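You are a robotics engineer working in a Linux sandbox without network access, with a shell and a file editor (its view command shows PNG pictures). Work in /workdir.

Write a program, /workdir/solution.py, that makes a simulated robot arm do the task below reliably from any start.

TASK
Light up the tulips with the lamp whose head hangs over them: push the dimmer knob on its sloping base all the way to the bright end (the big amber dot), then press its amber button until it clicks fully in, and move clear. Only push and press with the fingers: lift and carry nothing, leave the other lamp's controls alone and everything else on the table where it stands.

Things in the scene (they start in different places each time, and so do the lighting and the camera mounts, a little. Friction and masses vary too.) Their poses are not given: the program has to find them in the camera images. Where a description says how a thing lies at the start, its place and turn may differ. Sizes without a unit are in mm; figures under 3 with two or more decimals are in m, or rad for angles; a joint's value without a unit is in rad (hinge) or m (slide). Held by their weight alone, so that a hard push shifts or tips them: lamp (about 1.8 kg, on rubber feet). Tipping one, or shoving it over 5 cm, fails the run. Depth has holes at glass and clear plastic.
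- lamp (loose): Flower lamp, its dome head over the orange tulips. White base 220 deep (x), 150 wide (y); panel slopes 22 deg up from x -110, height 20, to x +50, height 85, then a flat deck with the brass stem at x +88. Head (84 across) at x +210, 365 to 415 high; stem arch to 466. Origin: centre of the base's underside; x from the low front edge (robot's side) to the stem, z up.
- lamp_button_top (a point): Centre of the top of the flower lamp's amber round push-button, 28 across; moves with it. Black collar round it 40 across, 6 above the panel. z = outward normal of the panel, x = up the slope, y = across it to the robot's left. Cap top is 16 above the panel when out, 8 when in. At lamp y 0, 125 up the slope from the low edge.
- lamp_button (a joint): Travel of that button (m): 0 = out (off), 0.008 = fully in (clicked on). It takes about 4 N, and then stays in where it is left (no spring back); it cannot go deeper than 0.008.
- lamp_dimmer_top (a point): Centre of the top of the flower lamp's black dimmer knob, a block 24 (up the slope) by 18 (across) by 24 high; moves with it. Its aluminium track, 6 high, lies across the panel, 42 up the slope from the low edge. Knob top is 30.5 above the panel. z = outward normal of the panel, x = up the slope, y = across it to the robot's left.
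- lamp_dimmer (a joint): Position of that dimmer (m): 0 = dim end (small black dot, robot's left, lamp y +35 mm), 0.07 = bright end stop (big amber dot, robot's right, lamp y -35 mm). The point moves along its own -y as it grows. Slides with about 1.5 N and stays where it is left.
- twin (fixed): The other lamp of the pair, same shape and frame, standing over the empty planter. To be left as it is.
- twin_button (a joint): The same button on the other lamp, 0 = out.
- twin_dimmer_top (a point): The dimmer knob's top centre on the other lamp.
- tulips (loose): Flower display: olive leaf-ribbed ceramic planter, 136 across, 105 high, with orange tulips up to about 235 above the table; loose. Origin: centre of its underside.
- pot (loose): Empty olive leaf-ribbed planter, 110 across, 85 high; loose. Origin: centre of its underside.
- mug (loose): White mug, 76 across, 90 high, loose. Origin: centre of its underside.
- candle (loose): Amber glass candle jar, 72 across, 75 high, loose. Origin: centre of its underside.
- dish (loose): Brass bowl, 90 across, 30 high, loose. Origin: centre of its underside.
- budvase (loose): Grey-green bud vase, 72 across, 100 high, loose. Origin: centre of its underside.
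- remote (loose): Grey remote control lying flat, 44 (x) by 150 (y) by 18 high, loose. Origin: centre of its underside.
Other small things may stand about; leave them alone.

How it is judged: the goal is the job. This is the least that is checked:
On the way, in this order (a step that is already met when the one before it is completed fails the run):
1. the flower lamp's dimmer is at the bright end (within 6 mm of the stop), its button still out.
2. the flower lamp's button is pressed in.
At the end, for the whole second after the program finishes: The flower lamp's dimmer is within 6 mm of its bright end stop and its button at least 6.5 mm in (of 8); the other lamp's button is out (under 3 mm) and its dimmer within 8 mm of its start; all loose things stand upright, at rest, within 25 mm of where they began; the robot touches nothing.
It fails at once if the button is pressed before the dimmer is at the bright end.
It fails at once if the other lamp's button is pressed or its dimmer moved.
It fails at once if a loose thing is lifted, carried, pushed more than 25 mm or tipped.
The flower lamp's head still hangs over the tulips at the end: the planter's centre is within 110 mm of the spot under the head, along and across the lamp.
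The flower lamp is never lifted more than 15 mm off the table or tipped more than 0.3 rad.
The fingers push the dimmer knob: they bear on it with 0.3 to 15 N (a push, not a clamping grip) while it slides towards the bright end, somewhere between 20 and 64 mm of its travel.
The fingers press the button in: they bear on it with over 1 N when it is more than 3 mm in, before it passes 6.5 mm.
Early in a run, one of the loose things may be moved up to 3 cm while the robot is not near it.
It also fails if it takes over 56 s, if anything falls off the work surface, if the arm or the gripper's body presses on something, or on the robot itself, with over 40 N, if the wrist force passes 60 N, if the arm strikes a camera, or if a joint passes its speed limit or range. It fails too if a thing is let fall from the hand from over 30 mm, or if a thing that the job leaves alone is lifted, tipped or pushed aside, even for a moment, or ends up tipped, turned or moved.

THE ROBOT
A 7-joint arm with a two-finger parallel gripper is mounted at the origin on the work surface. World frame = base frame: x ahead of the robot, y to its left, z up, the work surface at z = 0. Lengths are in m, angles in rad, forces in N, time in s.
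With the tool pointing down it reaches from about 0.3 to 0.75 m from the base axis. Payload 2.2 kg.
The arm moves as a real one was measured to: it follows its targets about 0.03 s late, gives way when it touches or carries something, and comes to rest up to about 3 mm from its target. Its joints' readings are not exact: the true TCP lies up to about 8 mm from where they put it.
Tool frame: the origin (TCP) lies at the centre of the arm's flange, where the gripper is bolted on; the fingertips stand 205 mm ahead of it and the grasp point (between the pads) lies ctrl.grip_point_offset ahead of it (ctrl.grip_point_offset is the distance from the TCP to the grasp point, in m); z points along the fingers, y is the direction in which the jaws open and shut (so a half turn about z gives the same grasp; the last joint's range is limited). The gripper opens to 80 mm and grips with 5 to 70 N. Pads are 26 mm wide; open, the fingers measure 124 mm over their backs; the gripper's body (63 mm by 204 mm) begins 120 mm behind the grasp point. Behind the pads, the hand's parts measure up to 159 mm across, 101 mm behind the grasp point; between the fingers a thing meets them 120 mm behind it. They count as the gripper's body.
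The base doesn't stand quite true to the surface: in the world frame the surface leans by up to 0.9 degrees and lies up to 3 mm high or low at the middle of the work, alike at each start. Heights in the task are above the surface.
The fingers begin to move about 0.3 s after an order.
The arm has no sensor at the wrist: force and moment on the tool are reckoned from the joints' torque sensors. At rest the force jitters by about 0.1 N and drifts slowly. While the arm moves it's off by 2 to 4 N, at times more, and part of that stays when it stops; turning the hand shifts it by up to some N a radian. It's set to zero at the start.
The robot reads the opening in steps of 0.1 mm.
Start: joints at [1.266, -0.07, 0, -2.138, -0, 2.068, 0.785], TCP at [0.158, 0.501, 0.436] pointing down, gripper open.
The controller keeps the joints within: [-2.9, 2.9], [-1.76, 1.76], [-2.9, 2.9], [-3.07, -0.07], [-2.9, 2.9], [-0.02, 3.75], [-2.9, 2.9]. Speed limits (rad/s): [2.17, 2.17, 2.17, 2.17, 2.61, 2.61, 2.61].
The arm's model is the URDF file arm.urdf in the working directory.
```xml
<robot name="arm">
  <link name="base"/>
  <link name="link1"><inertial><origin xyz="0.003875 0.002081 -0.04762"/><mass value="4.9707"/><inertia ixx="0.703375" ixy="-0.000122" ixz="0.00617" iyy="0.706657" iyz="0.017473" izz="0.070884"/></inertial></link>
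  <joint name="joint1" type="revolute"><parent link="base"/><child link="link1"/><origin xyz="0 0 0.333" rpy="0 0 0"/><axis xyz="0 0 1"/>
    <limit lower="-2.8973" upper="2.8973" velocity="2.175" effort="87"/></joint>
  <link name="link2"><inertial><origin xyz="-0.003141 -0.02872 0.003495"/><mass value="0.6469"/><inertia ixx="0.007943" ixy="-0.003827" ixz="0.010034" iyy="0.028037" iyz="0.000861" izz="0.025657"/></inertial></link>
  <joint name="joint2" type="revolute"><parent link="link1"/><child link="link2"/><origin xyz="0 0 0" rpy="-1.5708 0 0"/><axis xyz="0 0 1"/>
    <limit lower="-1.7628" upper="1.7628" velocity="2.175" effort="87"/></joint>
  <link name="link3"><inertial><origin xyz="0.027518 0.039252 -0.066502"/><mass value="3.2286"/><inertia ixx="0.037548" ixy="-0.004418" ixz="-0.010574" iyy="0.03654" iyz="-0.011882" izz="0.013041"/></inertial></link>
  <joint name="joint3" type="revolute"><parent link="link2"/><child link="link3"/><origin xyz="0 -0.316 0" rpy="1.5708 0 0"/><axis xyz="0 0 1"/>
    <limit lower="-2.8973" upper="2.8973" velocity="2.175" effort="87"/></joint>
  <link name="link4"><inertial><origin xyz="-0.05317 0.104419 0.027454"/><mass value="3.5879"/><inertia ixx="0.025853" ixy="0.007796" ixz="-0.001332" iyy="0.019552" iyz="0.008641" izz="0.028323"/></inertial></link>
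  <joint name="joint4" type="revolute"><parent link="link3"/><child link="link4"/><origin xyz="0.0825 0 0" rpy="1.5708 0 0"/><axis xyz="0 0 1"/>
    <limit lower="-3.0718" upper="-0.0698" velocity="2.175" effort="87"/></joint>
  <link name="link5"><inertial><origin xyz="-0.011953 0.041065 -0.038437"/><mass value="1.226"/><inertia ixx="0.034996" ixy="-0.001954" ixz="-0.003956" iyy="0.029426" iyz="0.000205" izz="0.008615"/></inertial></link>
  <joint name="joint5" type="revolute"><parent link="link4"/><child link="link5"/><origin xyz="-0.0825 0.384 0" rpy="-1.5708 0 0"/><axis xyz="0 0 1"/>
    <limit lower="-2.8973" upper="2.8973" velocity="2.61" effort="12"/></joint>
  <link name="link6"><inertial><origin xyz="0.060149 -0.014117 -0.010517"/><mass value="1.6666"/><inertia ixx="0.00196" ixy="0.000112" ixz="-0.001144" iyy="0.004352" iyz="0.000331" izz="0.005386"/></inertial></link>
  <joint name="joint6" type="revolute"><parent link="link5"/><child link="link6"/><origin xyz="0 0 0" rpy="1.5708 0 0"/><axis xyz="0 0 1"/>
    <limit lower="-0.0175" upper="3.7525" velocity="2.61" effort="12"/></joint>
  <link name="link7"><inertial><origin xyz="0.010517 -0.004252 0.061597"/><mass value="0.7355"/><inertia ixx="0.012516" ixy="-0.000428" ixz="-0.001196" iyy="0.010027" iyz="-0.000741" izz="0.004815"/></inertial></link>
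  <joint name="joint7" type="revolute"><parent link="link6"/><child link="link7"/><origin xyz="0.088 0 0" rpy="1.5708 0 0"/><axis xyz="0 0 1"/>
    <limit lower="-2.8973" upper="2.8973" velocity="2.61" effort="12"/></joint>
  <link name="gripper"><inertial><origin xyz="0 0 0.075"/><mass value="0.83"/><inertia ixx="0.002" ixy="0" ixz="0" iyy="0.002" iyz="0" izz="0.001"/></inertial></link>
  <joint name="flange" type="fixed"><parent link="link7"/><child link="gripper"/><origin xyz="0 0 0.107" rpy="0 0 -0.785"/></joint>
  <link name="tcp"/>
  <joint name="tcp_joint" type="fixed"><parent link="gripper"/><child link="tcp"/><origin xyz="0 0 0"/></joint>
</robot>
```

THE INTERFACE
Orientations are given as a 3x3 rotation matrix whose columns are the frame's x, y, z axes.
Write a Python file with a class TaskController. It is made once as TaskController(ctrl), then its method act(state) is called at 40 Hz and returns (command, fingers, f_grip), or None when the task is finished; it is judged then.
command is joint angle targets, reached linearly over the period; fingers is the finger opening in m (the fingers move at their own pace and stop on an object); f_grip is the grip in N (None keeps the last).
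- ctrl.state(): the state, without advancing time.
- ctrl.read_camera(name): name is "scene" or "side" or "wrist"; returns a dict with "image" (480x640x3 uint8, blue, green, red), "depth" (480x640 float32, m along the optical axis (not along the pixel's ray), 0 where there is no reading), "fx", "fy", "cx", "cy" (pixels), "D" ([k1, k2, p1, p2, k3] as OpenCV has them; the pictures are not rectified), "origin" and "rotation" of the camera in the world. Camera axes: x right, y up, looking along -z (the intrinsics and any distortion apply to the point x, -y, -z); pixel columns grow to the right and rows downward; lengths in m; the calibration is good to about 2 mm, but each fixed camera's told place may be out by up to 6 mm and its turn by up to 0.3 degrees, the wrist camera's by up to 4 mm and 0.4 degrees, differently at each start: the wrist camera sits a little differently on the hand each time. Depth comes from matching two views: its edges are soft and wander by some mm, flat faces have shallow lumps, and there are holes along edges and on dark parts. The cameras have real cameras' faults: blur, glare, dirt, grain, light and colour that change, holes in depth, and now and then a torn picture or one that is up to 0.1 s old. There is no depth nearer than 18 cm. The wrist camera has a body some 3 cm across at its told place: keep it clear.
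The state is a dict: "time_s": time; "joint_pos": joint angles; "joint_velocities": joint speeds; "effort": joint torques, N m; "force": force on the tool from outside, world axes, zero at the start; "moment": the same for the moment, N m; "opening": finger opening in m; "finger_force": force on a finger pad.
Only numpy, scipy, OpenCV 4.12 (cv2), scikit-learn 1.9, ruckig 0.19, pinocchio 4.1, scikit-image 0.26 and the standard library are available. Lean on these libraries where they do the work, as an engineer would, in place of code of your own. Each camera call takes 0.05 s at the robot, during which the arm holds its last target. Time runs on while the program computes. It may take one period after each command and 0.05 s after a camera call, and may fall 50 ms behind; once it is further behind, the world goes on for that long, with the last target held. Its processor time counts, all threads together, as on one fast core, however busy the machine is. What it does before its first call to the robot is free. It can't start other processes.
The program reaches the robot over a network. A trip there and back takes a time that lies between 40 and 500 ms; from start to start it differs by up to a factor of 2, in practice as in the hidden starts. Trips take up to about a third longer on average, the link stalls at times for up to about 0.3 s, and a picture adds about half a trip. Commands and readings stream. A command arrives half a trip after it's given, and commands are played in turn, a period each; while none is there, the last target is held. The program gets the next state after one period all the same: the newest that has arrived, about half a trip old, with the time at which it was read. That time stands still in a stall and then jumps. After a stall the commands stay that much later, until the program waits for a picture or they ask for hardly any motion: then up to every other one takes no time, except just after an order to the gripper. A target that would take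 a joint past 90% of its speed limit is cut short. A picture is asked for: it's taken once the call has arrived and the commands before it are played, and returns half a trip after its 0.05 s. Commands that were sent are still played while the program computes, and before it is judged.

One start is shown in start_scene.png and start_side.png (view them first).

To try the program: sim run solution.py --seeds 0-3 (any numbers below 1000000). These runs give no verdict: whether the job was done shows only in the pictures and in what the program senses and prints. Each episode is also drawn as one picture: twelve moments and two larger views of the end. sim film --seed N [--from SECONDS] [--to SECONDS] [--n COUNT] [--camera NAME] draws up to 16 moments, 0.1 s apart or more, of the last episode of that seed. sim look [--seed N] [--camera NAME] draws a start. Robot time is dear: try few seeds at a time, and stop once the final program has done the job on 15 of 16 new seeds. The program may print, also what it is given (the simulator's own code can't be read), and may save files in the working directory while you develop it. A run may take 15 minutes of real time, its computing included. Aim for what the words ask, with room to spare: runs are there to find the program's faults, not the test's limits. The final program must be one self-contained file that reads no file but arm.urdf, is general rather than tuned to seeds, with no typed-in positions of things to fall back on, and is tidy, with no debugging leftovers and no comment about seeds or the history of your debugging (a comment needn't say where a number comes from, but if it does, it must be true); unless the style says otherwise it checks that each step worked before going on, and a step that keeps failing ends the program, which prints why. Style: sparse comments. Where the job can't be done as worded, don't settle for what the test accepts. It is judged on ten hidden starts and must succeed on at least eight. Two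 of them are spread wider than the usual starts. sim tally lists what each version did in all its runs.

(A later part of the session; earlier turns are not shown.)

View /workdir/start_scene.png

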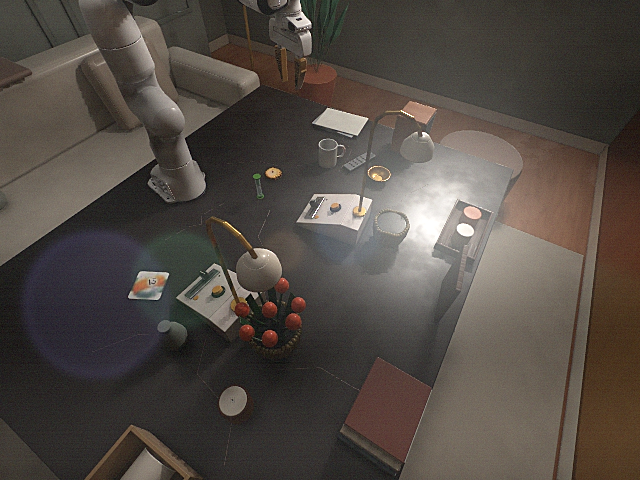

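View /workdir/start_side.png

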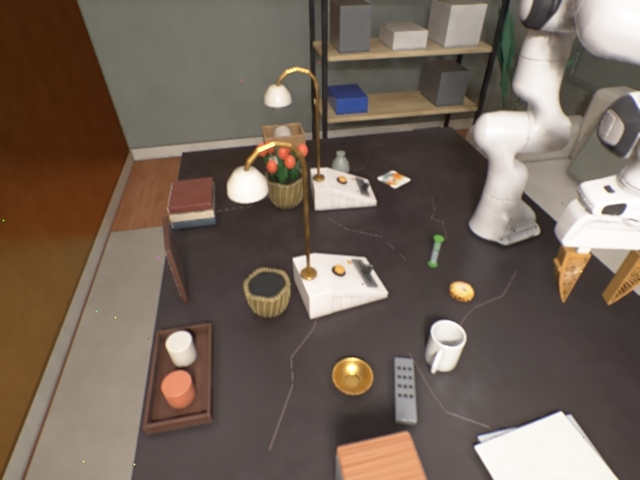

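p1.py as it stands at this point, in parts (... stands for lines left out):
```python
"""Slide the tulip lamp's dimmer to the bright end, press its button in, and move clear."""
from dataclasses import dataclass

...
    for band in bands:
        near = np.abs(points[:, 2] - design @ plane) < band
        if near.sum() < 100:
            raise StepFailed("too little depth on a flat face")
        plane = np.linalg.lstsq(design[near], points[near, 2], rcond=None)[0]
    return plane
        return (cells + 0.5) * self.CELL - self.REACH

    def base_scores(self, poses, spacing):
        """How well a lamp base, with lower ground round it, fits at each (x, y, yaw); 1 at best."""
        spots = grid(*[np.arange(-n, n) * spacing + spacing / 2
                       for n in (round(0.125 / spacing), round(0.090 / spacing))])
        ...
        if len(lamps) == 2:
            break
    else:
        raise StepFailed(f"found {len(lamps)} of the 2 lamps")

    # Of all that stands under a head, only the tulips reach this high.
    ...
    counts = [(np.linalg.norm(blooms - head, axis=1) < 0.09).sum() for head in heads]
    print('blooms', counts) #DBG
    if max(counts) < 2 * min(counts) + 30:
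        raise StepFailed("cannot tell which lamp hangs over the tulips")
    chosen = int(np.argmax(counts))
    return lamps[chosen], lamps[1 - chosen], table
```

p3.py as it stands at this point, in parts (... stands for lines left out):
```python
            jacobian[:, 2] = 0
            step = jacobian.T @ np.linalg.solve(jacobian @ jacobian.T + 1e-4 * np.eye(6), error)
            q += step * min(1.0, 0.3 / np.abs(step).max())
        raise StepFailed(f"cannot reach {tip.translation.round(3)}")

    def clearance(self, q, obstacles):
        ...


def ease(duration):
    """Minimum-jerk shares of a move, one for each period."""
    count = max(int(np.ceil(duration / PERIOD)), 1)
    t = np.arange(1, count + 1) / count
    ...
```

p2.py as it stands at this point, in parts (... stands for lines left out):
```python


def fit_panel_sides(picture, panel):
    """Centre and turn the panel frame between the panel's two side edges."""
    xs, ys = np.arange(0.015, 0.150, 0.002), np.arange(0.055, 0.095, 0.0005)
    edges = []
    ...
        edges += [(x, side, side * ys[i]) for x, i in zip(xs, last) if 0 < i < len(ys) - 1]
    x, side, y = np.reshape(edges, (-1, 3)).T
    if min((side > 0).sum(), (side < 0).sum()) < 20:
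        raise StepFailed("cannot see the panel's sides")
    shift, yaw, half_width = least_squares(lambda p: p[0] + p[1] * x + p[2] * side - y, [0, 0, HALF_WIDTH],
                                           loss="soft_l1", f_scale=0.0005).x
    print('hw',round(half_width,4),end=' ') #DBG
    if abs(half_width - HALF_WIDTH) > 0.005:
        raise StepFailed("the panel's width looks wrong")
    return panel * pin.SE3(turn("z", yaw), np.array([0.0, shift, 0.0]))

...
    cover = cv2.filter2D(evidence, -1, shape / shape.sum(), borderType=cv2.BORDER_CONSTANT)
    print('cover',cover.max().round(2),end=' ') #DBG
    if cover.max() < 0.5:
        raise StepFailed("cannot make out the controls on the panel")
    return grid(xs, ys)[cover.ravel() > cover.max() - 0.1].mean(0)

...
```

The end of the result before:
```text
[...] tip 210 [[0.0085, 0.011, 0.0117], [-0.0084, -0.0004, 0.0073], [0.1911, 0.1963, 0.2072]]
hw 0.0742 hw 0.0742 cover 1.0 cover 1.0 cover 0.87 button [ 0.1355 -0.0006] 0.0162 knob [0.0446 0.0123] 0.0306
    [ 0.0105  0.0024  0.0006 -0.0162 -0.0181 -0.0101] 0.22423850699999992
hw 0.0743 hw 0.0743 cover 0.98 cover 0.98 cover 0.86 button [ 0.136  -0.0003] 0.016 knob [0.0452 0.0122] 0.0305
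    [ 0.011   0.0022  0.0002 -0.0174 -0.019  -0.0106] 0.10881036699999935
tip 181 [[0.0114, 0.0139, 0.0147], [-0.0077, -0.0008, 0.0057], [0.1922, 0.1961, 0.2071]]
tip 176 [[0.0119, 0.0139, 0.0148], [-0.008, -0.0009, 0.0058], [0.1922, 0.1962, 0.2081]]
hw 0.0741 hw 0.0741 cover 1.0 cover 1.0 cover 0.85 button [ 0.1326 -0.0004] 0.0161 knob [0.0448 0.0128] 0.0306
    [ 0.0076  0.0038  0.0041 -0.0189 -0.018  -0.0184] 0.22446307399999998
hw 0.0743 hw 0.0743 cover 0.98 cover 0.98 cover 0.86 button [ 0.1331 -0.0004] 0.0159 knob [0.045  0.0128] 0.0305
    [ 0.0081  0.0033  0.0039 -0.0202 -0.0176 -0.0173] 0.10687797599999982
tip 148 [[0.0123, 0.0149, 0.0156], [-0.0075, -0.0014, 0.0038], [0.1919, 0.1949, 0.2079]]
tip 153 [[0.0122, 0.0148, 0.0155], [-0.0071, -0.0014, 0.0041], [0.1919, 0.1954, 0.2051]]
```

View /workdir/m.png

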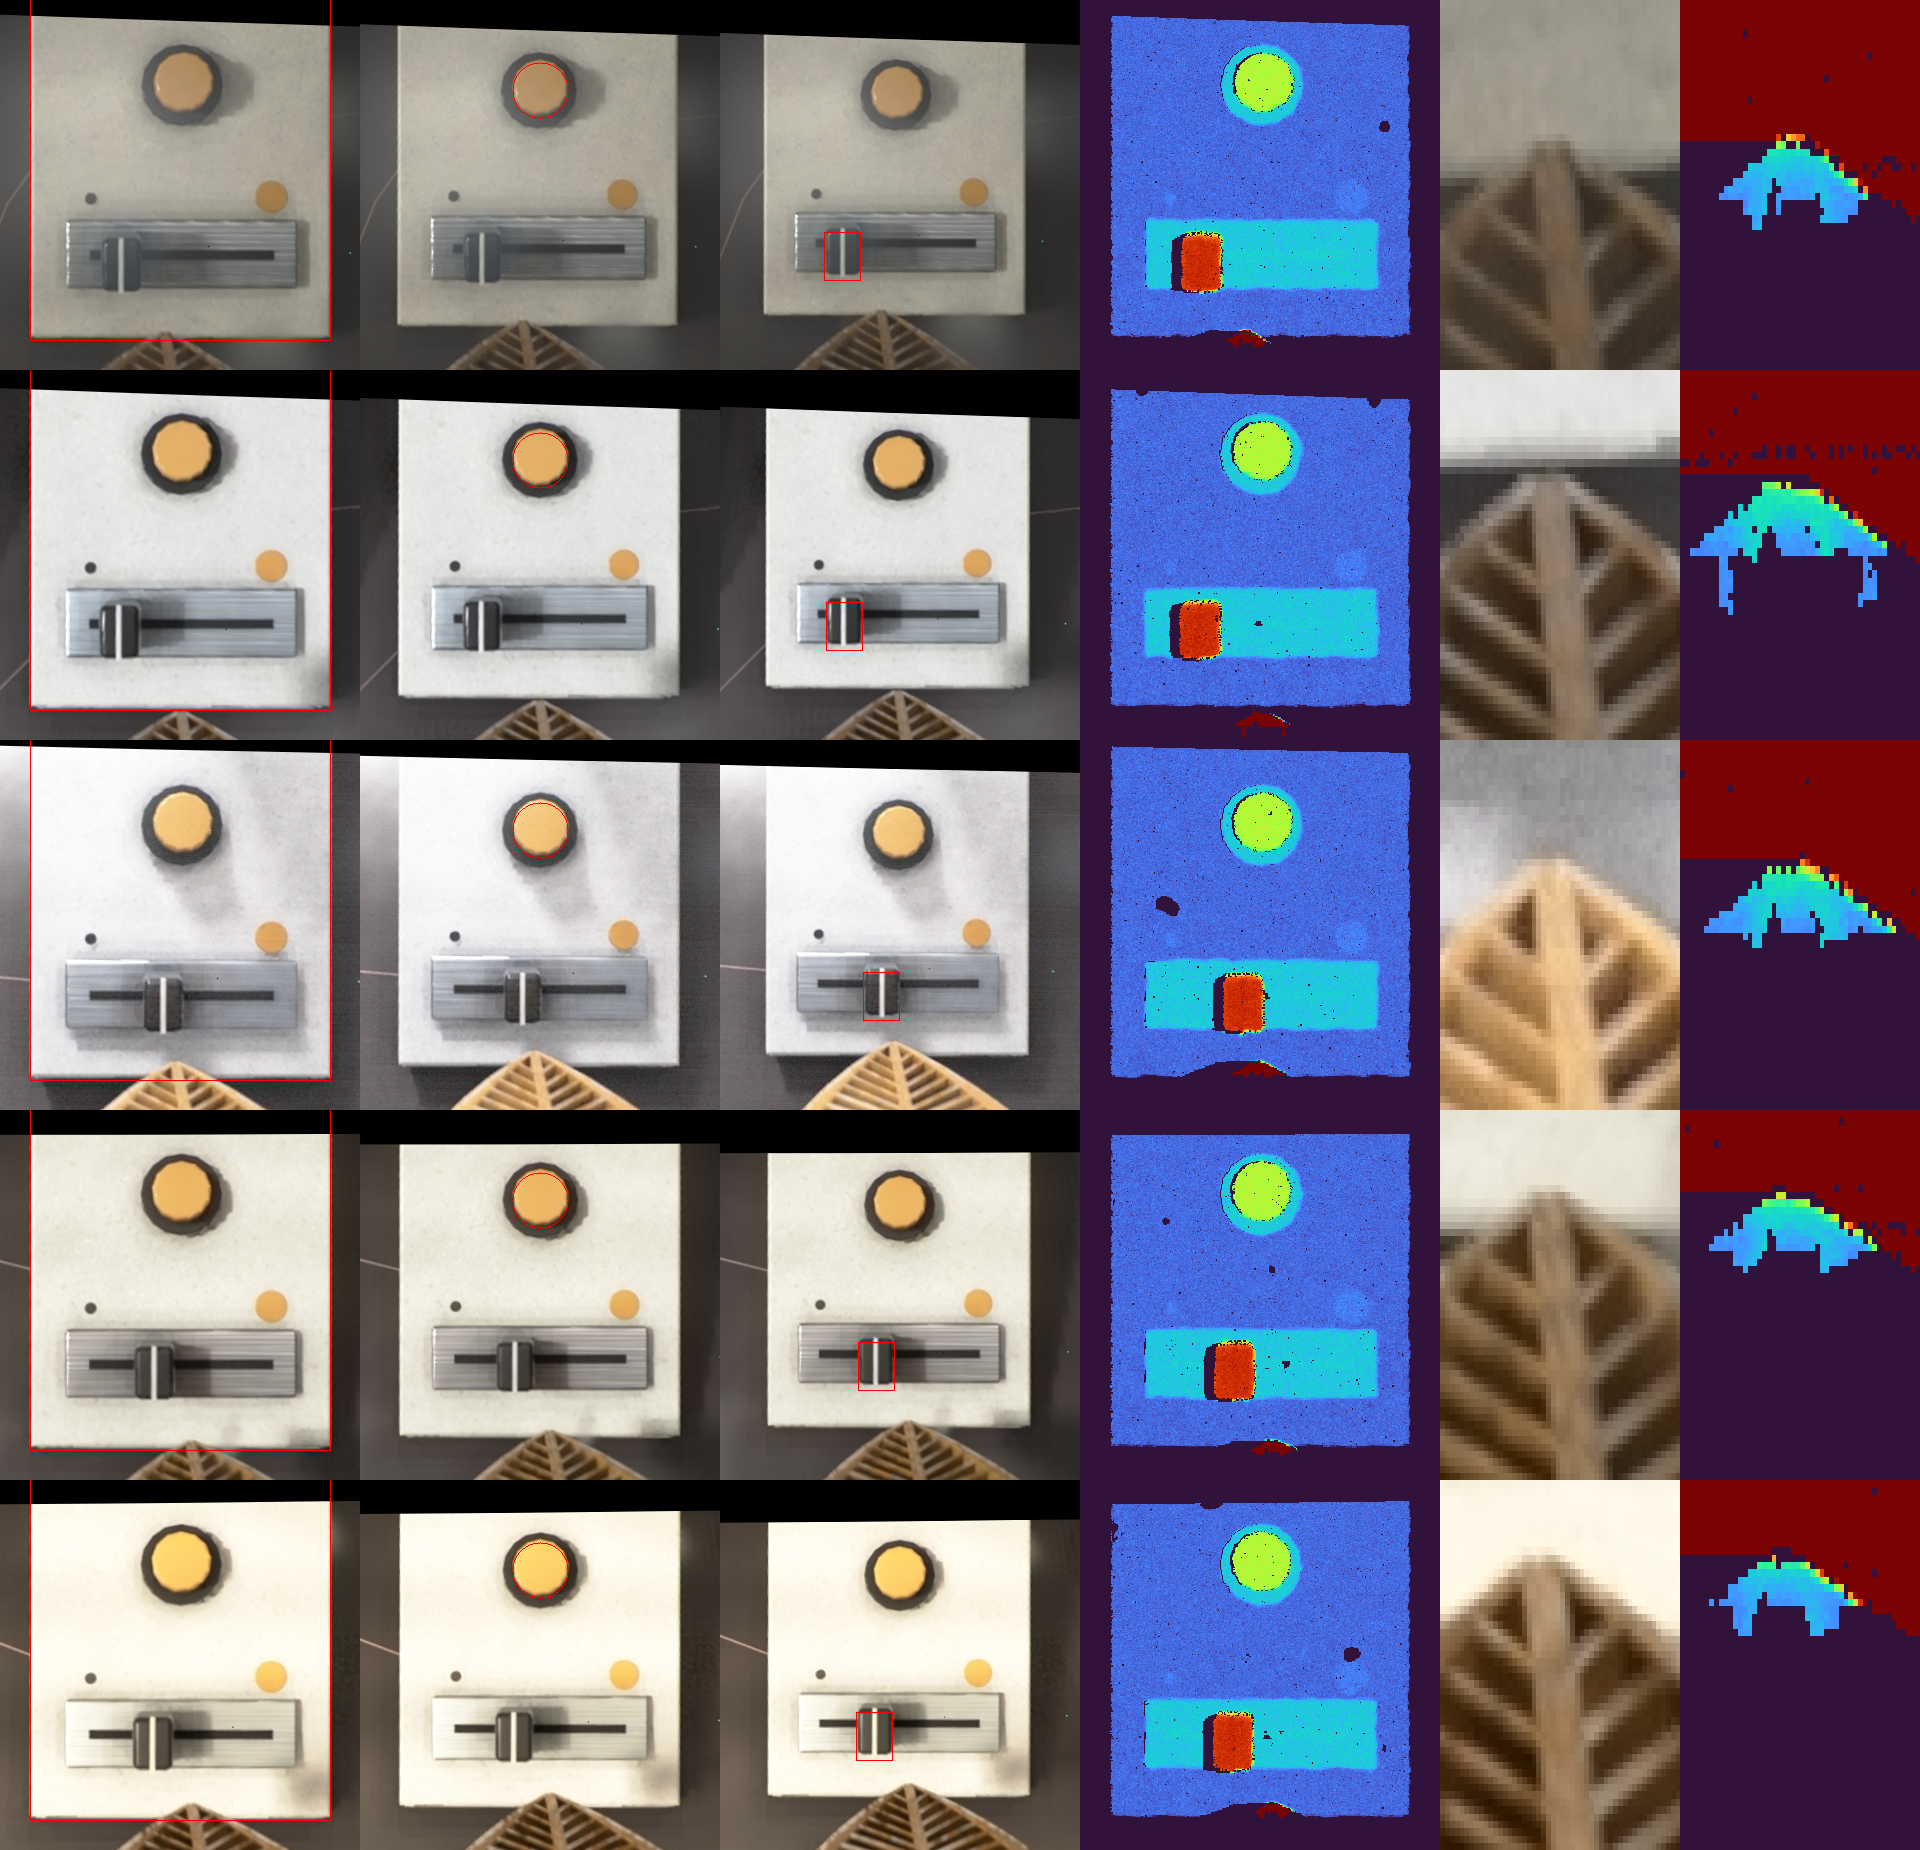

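```bash
cd /workdir; cat > solution.py <<'E'
"""Slide the tulip lamp's dimmer to the bright end, press its button in, and move clear."""
from dataclasses import dataclass
from itertools import product

import cv2
import numpy as np
import pinocchio as pin
from scipy.optimize import least_squares
from scipy.spatial.transform import Rotation

PERIOD = 0.025
GRIP_FORCE = 20.0
FINGER_LENGTH, PAD_HALF_WIDTH = 0.205, 0.013
TOOL_DOWN = np.diag([1.0, -1.0, -1.0])
TUCKED_TIP = np.array([0.30, 0.0, 0.26])
BUMP_FORCE = 18.0
ATTEMPTS = 3
LAST_ATTEMPT_TIME = 43.0

# Lamp frame: x from the low front edge to the stem, z up.
SLOPE = np.arctan2(0.065, 0.160)
HALF_DEPTH, HALF_WIDTH = 0.110, 0.075
FRONT_HEIGHT, DECK_HEIGHT = 0.020, 0.085
STEM_X, HEAD_X = 0.088, 0.210

# Panel frame: x up the slope from the low edge, y to the left, z out of the panel.
TRACK_X, DIM_Y, BRIGHT_Y = 0.042, 0.035, -0.035
KNOB_TOP, KNOB_HALF_LENGTH, KNOB_HALF_WIDTH = 0.0305, 0.012, 0.009
BUTTON_X, BUTTON_RADIUS, BUTTON_OUT, BUTTON_IN = 0.125, 0.014, 0.016, 0.008
KNOB_TOLERANCE, BUTTON_TOLERANCE = 0.002, 0.0007

# Fingertip places in the panel frame.
FAR_VIEW = np.array([0.035, 0.0, 0.120])
NEAR_VIEW = np.array([0.024, 0.0, 0.065])
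VIEW_SHIFTS = np.array([[0, 0, 0], [0, 0.025, 0.015], [0, -0.025, 0.015], [0.015, 0, 0.045]])
HOVER_Z, PUSH_Z = 0.048, 0.015
PUSH_OFFSET = KNOB_HALF_WIDTH + 0.009  # from the knob's centre to that of the shut fingers touching it
LANDING_GAP = 0.012


class StepFailed(Exception):
    pass


def turn(axis, angle):
    return Rotation.from_euler(axis, angle).as_matrix()


def to_world(frame, points):
    return np.asarray(points) @ frame.rotation.T + frame.translation


def to_local(frame, points):
    return (np.asarray(points) - frame.translation) @ frame.rotation


def grid(*axes):
    return np.stack(np.meshgrid(*axes, indexing="ij"), -1).reshape(-1, len(axes))


def ease(duration):
    """Minimum-jerk shares of a move, one for each period."""
    count = max(int(np.ceil(duration / PERIOD)), 1)
    t = np.arange(1, count + 1) / count
    return t ** 3 * (10 - 15 * t + 6 * t ** 2)


PANEL_IN_LAMP = pin.SE3(turn("y", -SLOPE), np.array([-HALF_DEPTH, 0.0, FRONT_HEIGHT]))


class Picture:
    """One depth picture, with every pixel's point in the world."""

    _rays = {}

    def __init__(self, name, raw):
        depth = raw["depth"]
        self.valid = depth > 0
        self.pose = pin.SE3(np.array(raw["rotation"]) * [1, -1, -1], np.array(raw["origin"], float))
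        self.matrix = np.array([[raw["fx"], 0, raw["cx"]], [0, raw["fy"], raw["cy"]], [0, 0, 1]])
        self.distortion = np.array(raw["D"], float)
        if name not in self._rays:
            pixels = grid(*map(np.arange, depth.shape))[:, None, ::-1].astype(float)
            flat = cv2.undistortPoints(pixels, self.matrix, self.distortion).reshape(*depth.shape, 2)
            self._rays[name] = np.dstack([flat, np.ones(depth.shape)])
        self.points = to_world(self.pose, self._rays[name] * depth[..., None])
        self.cloud = self.points[self.valid]

    def heights_at(self, frame, xs, ys, z):
        """The z in a frame of whatever is seen towards each spot of a grid; NaN where nothing is."""
        spots = to_local(self.pose, to_world(frame, grid(xs, ys, [z])))
        pixels, _ = cv2.projectPoints(spots, np.zeros(3), np.zeros(3), self.matrix, self.distortion)
        pixels = np.round(pixels[:, 0]).astype(int)
        bounded = np.clip(pixels, 0, np.array(self.valid.shape[::-1]) - 1)
        cols, rows = bounded.T
        seen = self.valid[rows, cols] & (bounded == pixels).all(1)
        heights = np.where(seen, to_local(frame, self.points[rows, cols])[:, 2], np.nan)
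        return heights.reshape(len(xs), len(ys))

    def levelled(self):
        """Points near the robot with z as height above the table, and the table's plane."""
        points = self.cloud[(np.linalg.norm(self.cloud[:, :2], axis=1) < 1.1) & (self.cloud[:, 2] > -0.04)]
        table = fit_plane(points[::10], (0.03, 0.012, 0.006))
        points[:, 2] -= points[:, :2] @ table[:2] + table[2]
        return points, table


def fit_plane(points, bands):
    """Coefficients of z = a x + b y + c, fitted within ever narrower bands starting from z = 0."""
    design = np.c_[points[:, :2], np.ones(len(points))]
    plane = np.zeros(3)
    for band in bands:
        near = np.abs(points[:, 2] - design @ plane) < band
        if near.sum() < 100:
            raise StepFailed("too little depth on a flat face")
        plane = np.linalg.lstsq(design[near], points[near, 2], rcond=None)[0]
    return plane


class HeightMap:
    """The low things on the table, seen from above."""

    CELL, REACH, CEILING = 0.004, 1.2, 0.12

    def __init__(self, points):
        size = int(2 * self.REACH / self.CELL) + 1
        self.heights = np.full((size, size), np.nan, np.float32)
        points = points[points[:, 2] < self.CEILING].astype(np.float32)
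        np.fmax.at(self.heights, (self._index(points[:, 0]), self._index(points[:, 1])), points[:, 2])

    def _index(self, value):
        return np.clip((value + self.REACH) / self.CELL, 0, len(self.heights) - 1).astype(int)

    def cells_between(self, low, high):
        cells = np.argwhere((self.heights > low) & (self.heights < high))
        return (cells + 0.5) * self.CELL - self.REACH

    def base_scores(self, poses, spacing):
        """How well a lamp base, with lower ground round it, fits at each (x, y, yaw); 1 at best."""
        counts = [round((half + 0.015) / spacing) for half in (HALF_DEPTH, HALF_WIDTH)]
        spots = grid(*[(np.arange(-n, n) + 0.5) * spacing for n in counts])
        inside = (np.abs(spots) < [HALF_DEPTH, HALF_WIDTH]).all(1)
        top = np.clip(FRONT_HEIGHT + (spots[:, 0] + HALF_DEPTH) * np.tan(SLOPE), FRONT_HEIGHT, DECK_HEIGHT)
        x, y, yaw = poses.T[..., None]
        cos, sin = np.cos(yaw), np.sin(yaw)
        error = self.heights[self._index(x + cos * spots[:, 0] - sin * spots[:, 1]),
                             self._index(y + sin * spots[:, 0] + cos * spots[:, 1])] - top
        match = np.clip(1 - (error / 0.009) ** 2, 0, 1)
        total = (np.nansum(match[:, inside], 1) - np.nansum(match[:, ~inside], 1)
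                 - (error[:, inside] < -0.012).sum(1))
        return total / np.maximum(np.isfinite(error[:, inside]).sum(1), 0.6 * inside.sum())

    def refine_base(self, pose, spans):
        for span in spans:
            steps = np.linspace(-span, span, 9)
            poses = pose + grid(steps, steps, 8 * steps)
            scores = self.base_scores(poses, 0.005)
            pose = poses[scores.argmax()]
        return pose, scores.max()


def lamp_frame(pose, table):
    x, y, yaw = pose
    return pin.SE3(turn("z", yaw), np.array([x, y, table @ [x, y, 1]]))


def count_at_head(points, lamp, low, high, radius):
    """Number of points within a band of heights round the vertical through a lamp's head."""
    band = points[(points[:, 2] > low) & (points[:, 2] < high), :2]
    return int((np.linalg.norm(band - to_world(lamp, [HEAD_X, 0, 0])[:2], axis=1) < radius).sum())


def find_lamps(pictures):
    """Frames of the lamp over the tulips and of its twin."""
    clouds, tables = zip(*(picture.levelled() for picture in pictures))
    points, table = np.vstack(clouds), np.mean(tables, 0)
    ground = HeightMap(points)
    centres = np.unique(np.round(ground.cells_between(0.055, DECK_HEIGHT) / 0.012), axis=0) * 0.012
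    if len(centres) == 0:
        raise StepFailed("nothing on the table is as high as a lamp's base")
    bearings = np.arctan2(centres[:, 1], centres[:, 0])
    batches = [np.c_[centres, bearings + offset] for offset in np.radians(np.arange(-96, 97, 8))]
    poses = np.vstack(batches)
    scores = np.concatenate([ground.base_scores(batch, 0.015) for batch in batches])
    lamps = []
    for _ in range(6):
        pose, score = ground.refine_base(poses[scores.argmax()], (0.016, 0.005))
        scores[np.linalg.norm(poses[:, :2] - pose[:2], axis=1) < 0.12] = -np.inf
        lamp = lamp_frame(pose, table)
        if score > 0.35 and count_at_head(points, lamp, 0.35, 0.47, 0.06) > 30:
            lamps.append(lamp)
        if len(lamps) == 2:
            break
    else:
        raise StepFailed(f"found {len(lamps)} of the 2 lamps")

    # Of the things that stand under a head, only the tulips reach this high.
    blooms = [count_at_head(points, lamp, 0.15, 0.26, 0.085) for lamp in lamps]
    if max(blooms) < 2 * min(blooms) + 30:
        raise StepFailed("cannot tell which lamp hangs over the tulips")
    return lamps if blooms[0] > blooms[1] else lamps[::-1]


def refind_lamp(picture, lamp):
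    """The lamp's frame from a closer picture; it may have been shifted since it was last seen."""
    points, table = picture.levelled()
    pose = np.r_[lamp.translation[:2], np.arctan2(lamp.rotation[1, 0], lamp.rotation[0, 0])]
    pose, score = HeightMap(points).refine_base(pose, (0.04, 0.012, 0.004))
    if score < 0.3:
        raise StepFailed("the lamp is not where it was seen")
    return lamp_frame(pose, table)


@dataclass
class PanelReading:
    frame: pin.SE3
    knob_y: float
    button_height: float


def fit_panel_face(picture, panel):
    local = to_local(panel, picture.cloud[::3])
    x, y, _ = local.T
    bare = (x > 0.006) & (x < 0.160) & (np.abs(y) < 0.066)
    bare &= (np.abs(x - TRACK_X) > 0.022) & (np.hypot(x - BUTTON_X, y) > 0.026)
    a, b, c = fit_plane(local[bare], (0.015, 0.004, 0.002))
    return panel * pin.SE3(pin.exp3(np.array([b, -a, 0.0])), np.array([0.0, 0.0, c]))


def fit_panel_sides(picture, panel):
    """Centre and turn the panel frame between the panel's two side edges."""
    xs, ys = np.arange(0.015, 0.150, 0.002), np.arange(0.055, 0.095, 0.0005)
    edges = []
    for side in (1, -1):
        on_panel = picture.heights_at(panel, xs, side * ys, 0.0) > -0.005
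        ends = np.cumsum(np.where(on_panel, 1, -1), 1).argmax(1)
        edges += [(x, side, side * ys[end]) for x, end in zip(xs, ends) if 0 < end < len(ys) - 1]
    x, side, y = np.reshape(edges, (-1, 3)).T
    if min((side > 0).sum(), (side < 0).sum()) < 20:
        raise StepFailed("cannot see the panel's sides")
    shift, yaw, half_width = least_squares(lambda p: p[0] + p[1] * x + p[2] * side - y, [0, 0, HALF_WIDTH],
                                           loss="soft_l1", f_scale=0.0005).x
    if abs(half_width - HALF_WIDTH) > 0.003:
        raise StepFailed("the panel's width looks wrong")
    return panel * pin.SE3(turn("z", yaw), np.array([0.0, shift, 0.0]))


def find_top(picture, panel, x, y_range, low, high, outline):
    """Centre (x, y) of a part with the given outline whose top lies between two heights."""
    step = 0.0005
    xs, ys = x + np.arange(-0.032, 0.032, step), np.arange(-y_range, y_range, step)
    heights = picture.heights_at(panel, xs, ys, (low + high) / 2)
    evidence = np.where(np.isnan(heights), 0.0, np.where((heights > low) & (heights < high), 1.0, -1.0))
    offsets = np.arange(-30, 31) * step
    kernel = outline(offsets[:, None], offsets).astype(float)
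    fit = cv2.filter2D(evidence, -1, kernel / kernel.sum(), borderType=cv2.BORDER_CONSTANT)
    if fit.max() < 0.25:
        raise StepFailed("cannot make out the controls on the panel")
    return grid(xs, ys)[fit.ravel() > fit.max() - 0.05].mean(0)


def button_outline(x, y):
    return np.hypot(x, y) < BUTTON_RADIUS


def knob_outline(x, y):
    return (np.abs(x) < KNOB_HALF_LENGTH) & (np.abs(y) < KNOB_HALF_WIDTH)


def read_panel(picture, panel):
    for _ in range(2):
        panel = fit_panel_sides(picture, fit_panel_face(picture, panel))
    low, high = BUTTON_IN - 0.004, BUTTON_OUT + 0.004
    patch = np.linspace(-0.008, 0.008, 25)
    for _ in range(2):
        x, y = find_top(picture, panel, BUTTON_X, 0.03, low, high, button_outline)
        cap = picture.heights_at(panel, x + patch, y + patch, (low + high) / 2)
        if np.isfinite(cap).mean() < 0.1:
            raise StepFailed("no depth on the button")
        height = np.nanmedian(cap)
        low, high = height - 0.004, height + 0.004
    knob_x, knob_y = find_top(picture, panel, TRACK_X, 0.06, KNOB_TOP - 0.0035, KNOB_TOP + 0.0035, knob_outline)
    if abs(y) > 0.003 or abs((x - knob_x) - (BUTTON_X - TRACK_X)) > 0.005:
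        raise StepFailed("the controls do not line up with the panel")
    return PanelReading(panel * pin.SE3(np.eye(3), np.array([x - BUTTON_X, 0.0, 0.0])), knob_y, height)


def fingertip_error(picture, tip):
    """Where the wrist camera sees the shut fingertips, less where they are; zero if it cannot tell."""
    local = to_local(tip, picture.cloud) - [PAD_HALF_WIDTH, 0, 0]
    flank = local[(np.abs(local - [0, 0, -0.012]) < [0.008, 0.020, 0.015]).all(1)]
    if len(flank) < 40:
        return np.zeros(3)
    return tip.rotation @ (np.clip(np.median(flank, 0), -0.005, 0.005) * [1, 1, 0])


def tall_parts(lamp):
    """Spheres (x, y, z, radius) covering a lamp's stem and head, and what stands under the head."""
    stem = [(STEM_X, 0, z, 0.008) for z in np.arange(DECK_HEIGHT, 0.41, 0.01)]
    bend = (HEAD_X - STEM_X) / 2
    arch = [(STEM_X + bend * (1 - np.cos(a)), 0, 0.40 + bend * np.sin(a), 0.012)
            for a in np.linspace(0, np.pi, 16)]
    spheres = np.array(stem + arch + [(HEAD_X, 0, 0.38, 0.048), (HEAD_X, 0, 0.16, 0.105)])
    return np.c_[to_world(lamp, spheres[:, :3]), spheres[:, 3]]


class Kinematics:
    def __init__(self):
        self.model = pin.buildModelFromUrdf("arm.urdf")
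        self.data = self.model.createData()
        self.tcp = self.model.getFrameId("tcp")
        self.tip_in_tcp = pin.SE3(np.eye(3), np.array([0.0, 0.0, FINGER_LENGTH]))

    def flange(self, q):
        pin.framesForwardKinematics(self.model, self.data, np.asarray(q, float))
        return self.data.oMf[self.tcp].copy()

    def tip(self, q):
        return self.flange(q) * self.tip_in_tcp

    def solve(self, tip, q, margin=0.03):
        """Joint angles near q that put the fingertips at a pose; joint 3 stays as it is."""
        goal = tip * self.tip_in_tcp.inverse()
        q = np.array(q, float)
        for _ in range(60):
            error = pin.log6(self.flange(q).actInv(goal)).vector
            if np.abs(error).max() < 1e-5:
                room = np.minimum(q - self.model.lowerPositionLimit, self.model.upperPositionLimit - q)
                if room.min() > margin:
                    return q
                break
            jacobian = pin.computeFrameJacobian(self.model, self.data, q, self.tcp, pin.LOCAL)
            jacobian[:, 2] = 0
            step = jacobian.T @ np.linalg.solve(jacobian @ jacobian.T + 1e-4 * np.eye(6), error)
            q += step * min(1.0, 0.3 / np.abs(step).max())
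        raise StepFailed(f"cannot reach {tip.translation.round(3)}")

    def clearance(self, q, obstacles):
        """Least gap between the obstacle spheres and the hand, its camera or the forearm."""
        centres, radii = obstacles[:, :3], obstacles[:, 3]
        flange = self.flange(q)
        local = to_local(flange, centres)
        hand = (-0.032, -0.102, 0.0), (0.032, 0.102, 0.085)
        camera = (0.0, -0.05, -0.01), (0.09, 0.05, 0.04)
        gaps = [np.linalg.norm(local - np.clip(local, *box), axis=1) for box in (hand, camera)]
        chain = [flange.translation] + [self.data.oMi[joint].translation for joint in (7, 6, 4)]
        for start, end, radius in zip(chain, chain[1:], (0.06, 0.08, 0.10)):
            axis = end - start
            share = np.clip((centres - start) @ axis / (axis @ axis), 0, 1)
            gaps.append(np.linalg.norm(centres - start - share[:, None] * axis, axis=1) - radius)
        return (np.min(gaps, 0) - radii).min()


def choose_attitude(arm, lamp, twin, q):
    """The hand's orientation, as square to the panel as the joints and both lamps' stems allow."""
    panel = lamp * PANEL_IN_LAMP
    obstacles = np.vstack([tall_parts(lamp), tall_parts(twin)])
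    landing_y = DIM_Y + PUSH_OFFSET + LANDING_GAP
    places = to_world(panel, [FAR_VIEW, NEAR_VIEW, (TRACK_X, landing_y, HOVER_Z), (TRACK_X, landing_y, PUSH_Z),
                              (TRACK_X, BRIGHT_Y, PUSH_Z), (BUTTON_X, 0, HOVER_Z), (BUTTON_X, 0, BUTTON_IN)])
    options = []
    for lean, twist in product(np.radians([22, 18, 14, 10, 6]), np.radians([0, 15, -15, 30, -30])):
        attitude = lamp.rotation @ turn("y", -lean) @ turn("z", twist) @ TOOL_DOWN
        postures = [q]
        try:
            for place in places:
                postures.append(arm.solve(pin.SE3(attitude, place), postures[-1], margin=0.06))
        except StepFailed:
            continue
        postures = np.array(postures[1:])
        gap = min(arm.clearance(posture, obstacles) for posture in postures)
        folded_elbow = max(0.0, -2.9 - postures[:, 3].min())
        straight_wrist = max(0.0, postures[:, 5].max() - 2.8)
        cost = (SLOPE - lean) + abs(twist) + 15 * max(0.0, 0.04 - gap) + 2 * folded_elbow + straight_wrist
        if gap > 0.008:
            options.append((cost, attitude))
    if not options:
        raise StepFailed("no safe way for the hand to reach the controls")
    return min(options, key=lambda option: option[0])[1]


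class TaskController:
    """Each step is a generator that yields one joint target per period."""

    def __init__(self, ctrl):
        self.ctrl = ctrl
        self.arm = Kinematics()
        self.state = None
        self.target = None
        self.attitude = None
        self.panel = None
        self.reading = None
        self.steps = self.run()

    def act(self, state):
        self.state = state
        target = next(self.steps, None)
        if target is None:
            return None
        self.target = target
        return target, 0.0, GRIP_FORCE

    def run(self):
        yield np.array(self.state["joint_pos"], float)
        try:
            lamp, twin = yield from self.survey()
            tucked = yield from self.approach(lamp, twin)
            yield from self.repeat(self.push_dimmer, self.dimmer_is_bright, "the dimmer is not at its bright end")
            yield from self.repeat(self.press_button, self.button_is_in, "the button is not fully in")
            if not self.dimmer_is_bright(2 * KNOB_TOLERANCE):
                raise StepFailed("the dimmer has left its bright end")
            yield from self.glide(FAR_VIEW)
            yield from self.swing(tucked)
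            print("Done: the dimmer is at the bright end and the button is in.")
        except StepFailed as failure:
            print(f"Stopped: {failure}.")
            yield from self.withdraw()

    def survey(self):
        for _ in range(ATTEMPTS):
            try:
                return find_lamps([self.picture("scene"), self.picture("side")])
            except StepFailed as error:
                failure = error
            yield from self.hold(0.5)
        raise failure

    def approach(self, lamp, twin):
        """Swing round with the hand drawn in, clear of the stems; returns that posture facing the lamp."""
        start = self.target
        tucked = self.arm.solve(pin.SE3(TOOL_DOWN, TUCKED_TIP), np.r_[0.0, start[1:]])
        yield from self.swing(np.r_[start[0], tucked[1:]])
        x, y, _ = (lamp * PANEL_IN_LAMP).translation
        tucked[0] = np.arctan2(y, x)
        yield from self.swing(tucked)

        self.aim_at(lamp, twin)
        yield from self.swing(self.arm.solve(self.tip_pose(FAR_VIEW), self.target))
        found = yield from self.look(FAR_VIEW, lambda picture: refind_lamp(picture, lamp))
        self.aim_at(found, twin)
        yield from self.inspect()
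        return tucked

    def aim_at(self, lamp, twin):
        self.attitude = choose_attitude(self.arm, lamp, twin, self.target)
        self.panel = lamp * PANEL_IN_LAMP

    def repeat(self, action, is_done, complaint):
        for attempt in range(ATTEMPTS):
            if self.state["time_s"] > LAST_ATTEMPT_TIME:
                raise StepFailed(f"{complaint} and time is short")
            yield from action(attempt)
            yield from self.inspect()
            if is_done():
                return
        raise StepFailed(f"{complaint} after {ATTEMPTS} attempts")

    def dimmer_is_bright(self, tolerance=KNOB_TOLERANCE):
        return self.reading.knob_y < BRIGHT_Y + tolerance

    def button_is_in(self):
        return self.reading.button_height < BUTTON_IN + BUTTON_TOLERANCE

    def push_dimmer(self, attempt):
        landing_y = self.reading.knob_y + PUSH_OFFSET + LANDING_GAP
        stop_y = BRIGHT_Y + PUSH_OFFSET
        yield from self.glide((TRACK_X, landing_y, HOVER_Z))
        yield from self.glide((TRACK_X, landing_y, PUSH_Z), speed=0.04)
        yield from self.glide((TRACK_X, stop_y + 0.014, PUSH_Z), speed=0.035)
        yield from self.creep((TRACK_X, stop_y - 0.007 - 0.003 * attempt, PUSH_Z), 3.5 + 1.5 * attempt)
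        yield from self.glide(self.tip_place() + [0, 0.008, 0], speed=0.03)
        yield from self.rise(HOVER_Z)

    def press_button(self, attempt):
        yield from self.glide((BUTTON_X, 0, HOVER_Z))
        yield from self.glide((BUTTON_X, 0, BUTTON_OUT + 0.014), speed=0.04)
        yield from self.creep((BUTTON_X, 0, BUTTON_IN - 0.008 - 0.003 * attempt), 8.5 + 2.5 * attempt)
        yield from self.hold(0.2)
        yield from self.rise(HOVER_Z)

    def withdraw(self):
        if self.panel is None:
            return
        try:
            yield from self.rise(FAR_VIEW[2])
        except StepFailed as failure:
            print(f"Could not move clear: {failure}.")

    def picture(self, name):
        return Picture(name, self.ctrl.read_camera(name))

    def look(self, place, interpret):
        """Interpret a wrist picture taken at rest, from other viewpoints if need be."""
        for shift in VIEW_SHIFTS:
            yield from self.glide(place + shift)
            yield from self.hold(0.3)
            try:
                return interpret(self.picture("wrist"))
            except StepFailed as error:
                failure = error
        raise failure

    def inspect(self):
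        def interpret(picture):
            tip = self.arm.tip(self.ctrl.state()["joint_pos"])
            return read_panel(picture, self.panel), fingertip_error(picture, tip)

        self.reading, error = yield from self.look(NEAR_VIEW, interpret)
        self.panel = pin.SE3(self.reading.frame.rotation, self.reading.frame.translation - error)

    def tip_pose(self, place):
        return pin.SE3(self.attitude, to_world(self.panel, place))

    def tip_place(self):
        return to_local(self.panel, self.arm.tip(self.target).translation)

    def check_for_bump(self):
        if np.linalg.norm(self.state["force"]) > BUMP_FORCE:
            raise StepFailed("the hand ran into something")

    def hold(self, duration):
        for _ in range(round(duration / PERIOD)):
            yield self.target

    def swing(self, goal):
        start = self.target
        for share in ease(0.7 + np.abs(goal - start).max() / 1.1):
            self.check_for_bump()
            yield start + share * (goal - start)

    def glide(self, place, speed=0.10, guarded=True):
        """Move the fingertips in a straight line to a place in the panel frame."""
        start, goal = self.arm.tip(self.target), self.tip_pose(place)
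        distance = np.linalg.norm(goal.translation - start.translation)
        joint_travel = np.abs(self.arm.solve(goal, self.target) - self.target).max()
        if joint_travel < 1e-3:
            return
        for share in ease(max(0.4, distance / speed, joint_travel / 0.5)):
            if guarded:
                self.check_for_bump()
            yield self.arm.solve(pin.SE3.Interpolate(start, goal, share), self.target)

    def rise(self, height):
        x, y, z = self.tip_place()
        yield from self.glide((x, y, max(z, height)), speed=0.06, guarded=False)

    def creep(self, limit, force, speed=0.008):
        """Advance slowly towards a limit until the resistance has grown by the given force."""
        start = self.tip_place()
        distance = np.linalg.norm(limit - start)
        direction = (limit - start) / distance
        # The force reading shifts with the direction of travel, so it is zeroed under way.
        run_in, zeroed = round(0.4 / PERIOD), round(0.8 / PERIOD)
        resistance = []
        for travel in np.arange(0.0, distance, speed * PERIOD):
            resistance.append(-(self.panel.rotation @ direction) @ self.state["force"])
            if len(resistance) > zeroed and np.mean(resistance[-3:]) > np.mean(resistance[run_in:zeroed]) + force:
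                return
            yield self.arm.solve(self.tip_pose(start + travel * direction), self.target)
E
cat > hook.py <<'E'

import pickle
_Base=TaskController
class _Rec:
    def __init__(s,c): s.c=c; s.pics=[]
    def state(s): return s.c.state()
    def read_camera(s,n):
        r=s.c.read_camera(n); s.pics.append((n,r)); return r
class TaskController(_Base):
    def __init__(s,c):
        super().__init__(_Rec(c)); s.log=[]; s.mode=0; s.name='none'; s.frames=[]
    def act(s,st):
        r=super().act(st)
        if s.panel is not None:
            s.log.append(np.r_[st['time_s'],s.mode,s.tip_place(),to_local(s.panel,s.arm.tip(st['joint_pos']).translation),st['force']@s.panel.rotation,st['opening']])
        if r is None:
            print('log',s.name,'max |F|',np.linalg.norm(np.array(s.log)[:,8:11],axis=1).max().round(1) if s.log else None)
            pickle.dump(dict(log=np.array(s.log),pics=s.ctrl.pics,frames=s.frames),open(f'data/r_{s.name}.pkl','wb'))
        return r
    def aim_at(s,l,t):
        super().aim_at(l,t)
        if s.name=='none': s.name='%.3f_%.3f'%tuple(l.translation[:2])
        print('lamp',l.translation.round(3),round(np.arctan2(l.rotation[1,0],l.rotation[0,0]),2),'twin',t.translation.round(2),'lean/twist',Rotation.from_matrix(l.rotation.T@s.attitude@TOOL_DOWN).as_euler('YZX',degrees=True)[:2].round())
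    def look(s,p,f):
        def g(pic):
            try: return f(pic)
            except StepFailed as e: print('LOOK FAILED',e); raise
        return (yield from super().look(p,g))
    def inspect(s):
        old=s.panel
        yield from super().inspect()
        r=s.reading; s.frames.append(r.frame.homogeneous)
        print('t %.1f knob %.1f button %.2f'%(s.state['time_s'],r.knob_y*1e3,r.button_height*1e3),'tip err',((r.frame.translation-s.panel.translation)@s.attitude*1e3).round(1),'moved',(pin.log6(old.actInv(s.panel)).vector*1e3).round(1))
    def creep(s,l,f):
        s.mode=1
        yield from super().creep(l,f)
        s.mode=0; print('  creep end',(s.tip_place()*1e3).round(1),'short of limit',(np.linalg.norm(s.tip_place()-l)*1e3).round(1))
E
cat > plot.py <<'E'
import pickle,glob,os,sys,cv2,numpy as np
F=sorted(glob.glob('data/r_*'),key=os.path.getmtime)[-int(sys.argv[1]):]
o=[]
for f in F:
    L=pickle.load(open(f,'rb'))['log'];im=np.full((380,1800,3),255,np.uint8)
    t=(L[:,0]-L[0,0])/(L[-1,0]-L[0,0])*1790
    for x in t[L[:,1]>0]: cv2.line(im,(int(x),0),(int(x),380),(235,235,235),2)
    for v in range(-10,21,5): cv2.line(im,(0,250-v*12),(1800,250-v*12),(200,200,200)); cv2.putText(im,str(v),(0,250-v*12),0,.4,(0,0,0))
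    for k,c in enumerate([(0,0,255),(0,160,0),(255,0,0)]):
        cv2.polylines(im,[np.c_[t,250-12*L[:,8+k]].astype(np.int32)],False,c,2)
    cv2.putText(im,f,(50,20),0,.5,(0,0,0));o.append(im)
cv2.imwrite('m.png',np.vstack(o))
E
cat solution.py hook.py > dev.py; sim run dev.py --seeds 0,14,22; python plot.py 3
```

View /workdir/m.png

```text
seed 0: ran (26.33 s, 0.71 s of it while the program computed)
  peaks (forces smoothed over 0.04 s; joint_speed as a share of its limit): {'wrist_N': 12.72, 'joint_speed': 0.54}
  printed:
    lamp [ 0.616  0.143 -0.001] -0.73 twin [ 0.5  -0.22  0.  ] lean/twist [-22.   0.]
    lamp [0.615 0.148 0.003] -0.72 twin [ 0.5  -0.22  0.  ] lean/twist [-22.   0.]
    t 7.4 knob 2.7 button 16.02 tip err [-2.7 -0.5 -0. ] moved [ 10.   -0.4  -4.5  11.2 -15.9   2.6]
      creep end [ 42.  -23.4  15. ] short of limit 0.6
    t 14.2 knob -34.2 button 16.01 tip err [-1.8  0.4 -0. ] moved [-0.9  0.8 -0.1  0.  -0.7  0.2]
      creep end [125.   -0.    1.2] short of limit 1.2
    t 21.8 knob -34.4 button 7.97 tip err [-2.6 -0.  -0. ] moved [-3.6 -0.5  0.   0.1  0.3  1.9]
    Done: the dimmer is at the bright end and the button is in.
    log 0.616_0.143 max |F| 17.2
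seed 14: ran (27.54 s, 0.92 s of it while the program computed)
  peaks (forces smoothed over 0.04 s; joint_speed as a share of its limit): {'wrist_N': 11.16, 'joint_speed': 0.65}
  printed:
    lamp [ 0.592 -0.177  0.002] 0.66 twin [ 0.63  0.19 -0.  ] lean/twist [-22.   0.]
    lamp [ 0.591 -0.183  0.006] 0.67 twin [ 0.63  0.19 -0.  ] lean/twist [-22.   0.]
    t 8.4 knob 10.0 button 16.03 tip err [-1.5  0.6 -0. ] moved [  8.    0.8  -3.2 -22.9  -5.3  -0.8]
      creep end [ 42.  -23.2  15. ] short of limit 0.8
    t 15.5 knob -34.2 button 16.10 tip err [-2.  -0.5 -0. ] moved [ 0.6 -1.1 -0.1  0.4  0.2 -0.2]
      creep end [125.    0.    1.6] short of limit 1.6
    t 23.1 knob -34.2 button 7.96 tip err [-2.  -0.3 -0. ] moved [-0.1  0.2  0.   0.   0.1 -0.2]
    Done: the dimmer is at the bright end and the button is in.
    log 0.592_-0.177 max |F| 11.9
seed 22: ran (26.04 s, 0.6 s of it while the program computed)
  peaks (forces smoothed over 0.04 s; joint_speed as a share of its limit): {'wrist_N': 14.15, 'joint_speed': 0.64}
  printed:
    lamp [ 0.491 -0.125 -0.001] 0.17 twin [ 0.51  0.09 -0.  ] lean/twist [-22.   0.]
    lamp [ 0.496 -0.125  0.003] 0.19 twin [ 0.51  0.09 -0.  ] lean/twist [-18.   0.]
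    t 7.7 knob 28.7 button 15.89 tip err [-2.2 -1.4 -0. ] moved [  9.2  -1.6  -5.1 -16.3 -16.5   6.4]
      creep end [ 42.  -19.8  15. ] short of limit 4.2
    t 14.9 knob -34.1 button 16.05 tip err [-1.7 -1.1 -0. ] moved [-0.5  0.2 -0.  -0.3  0.3  0.8]
      creep end [125.   0.   4.] short of limit 4.0
    t 22.2 knob -34.1 button 8.02 tip err [-1.9 -0.9 -0. ] moved [-0.   0.2 -0.   0.  -0.1 -1. ]
    Done: the dimmer is at the bright end and the button is in.
    log 0.491_-0.125 max |F| 15.2
seed 0 drawn, picture: /workdir/pics/film_14_0.png
seed 14 drawn, picture: /workdir/pics/film_14_14.png
seed 22 drawn, picture: /workdir/pics/film_14_22.png
3 run
```

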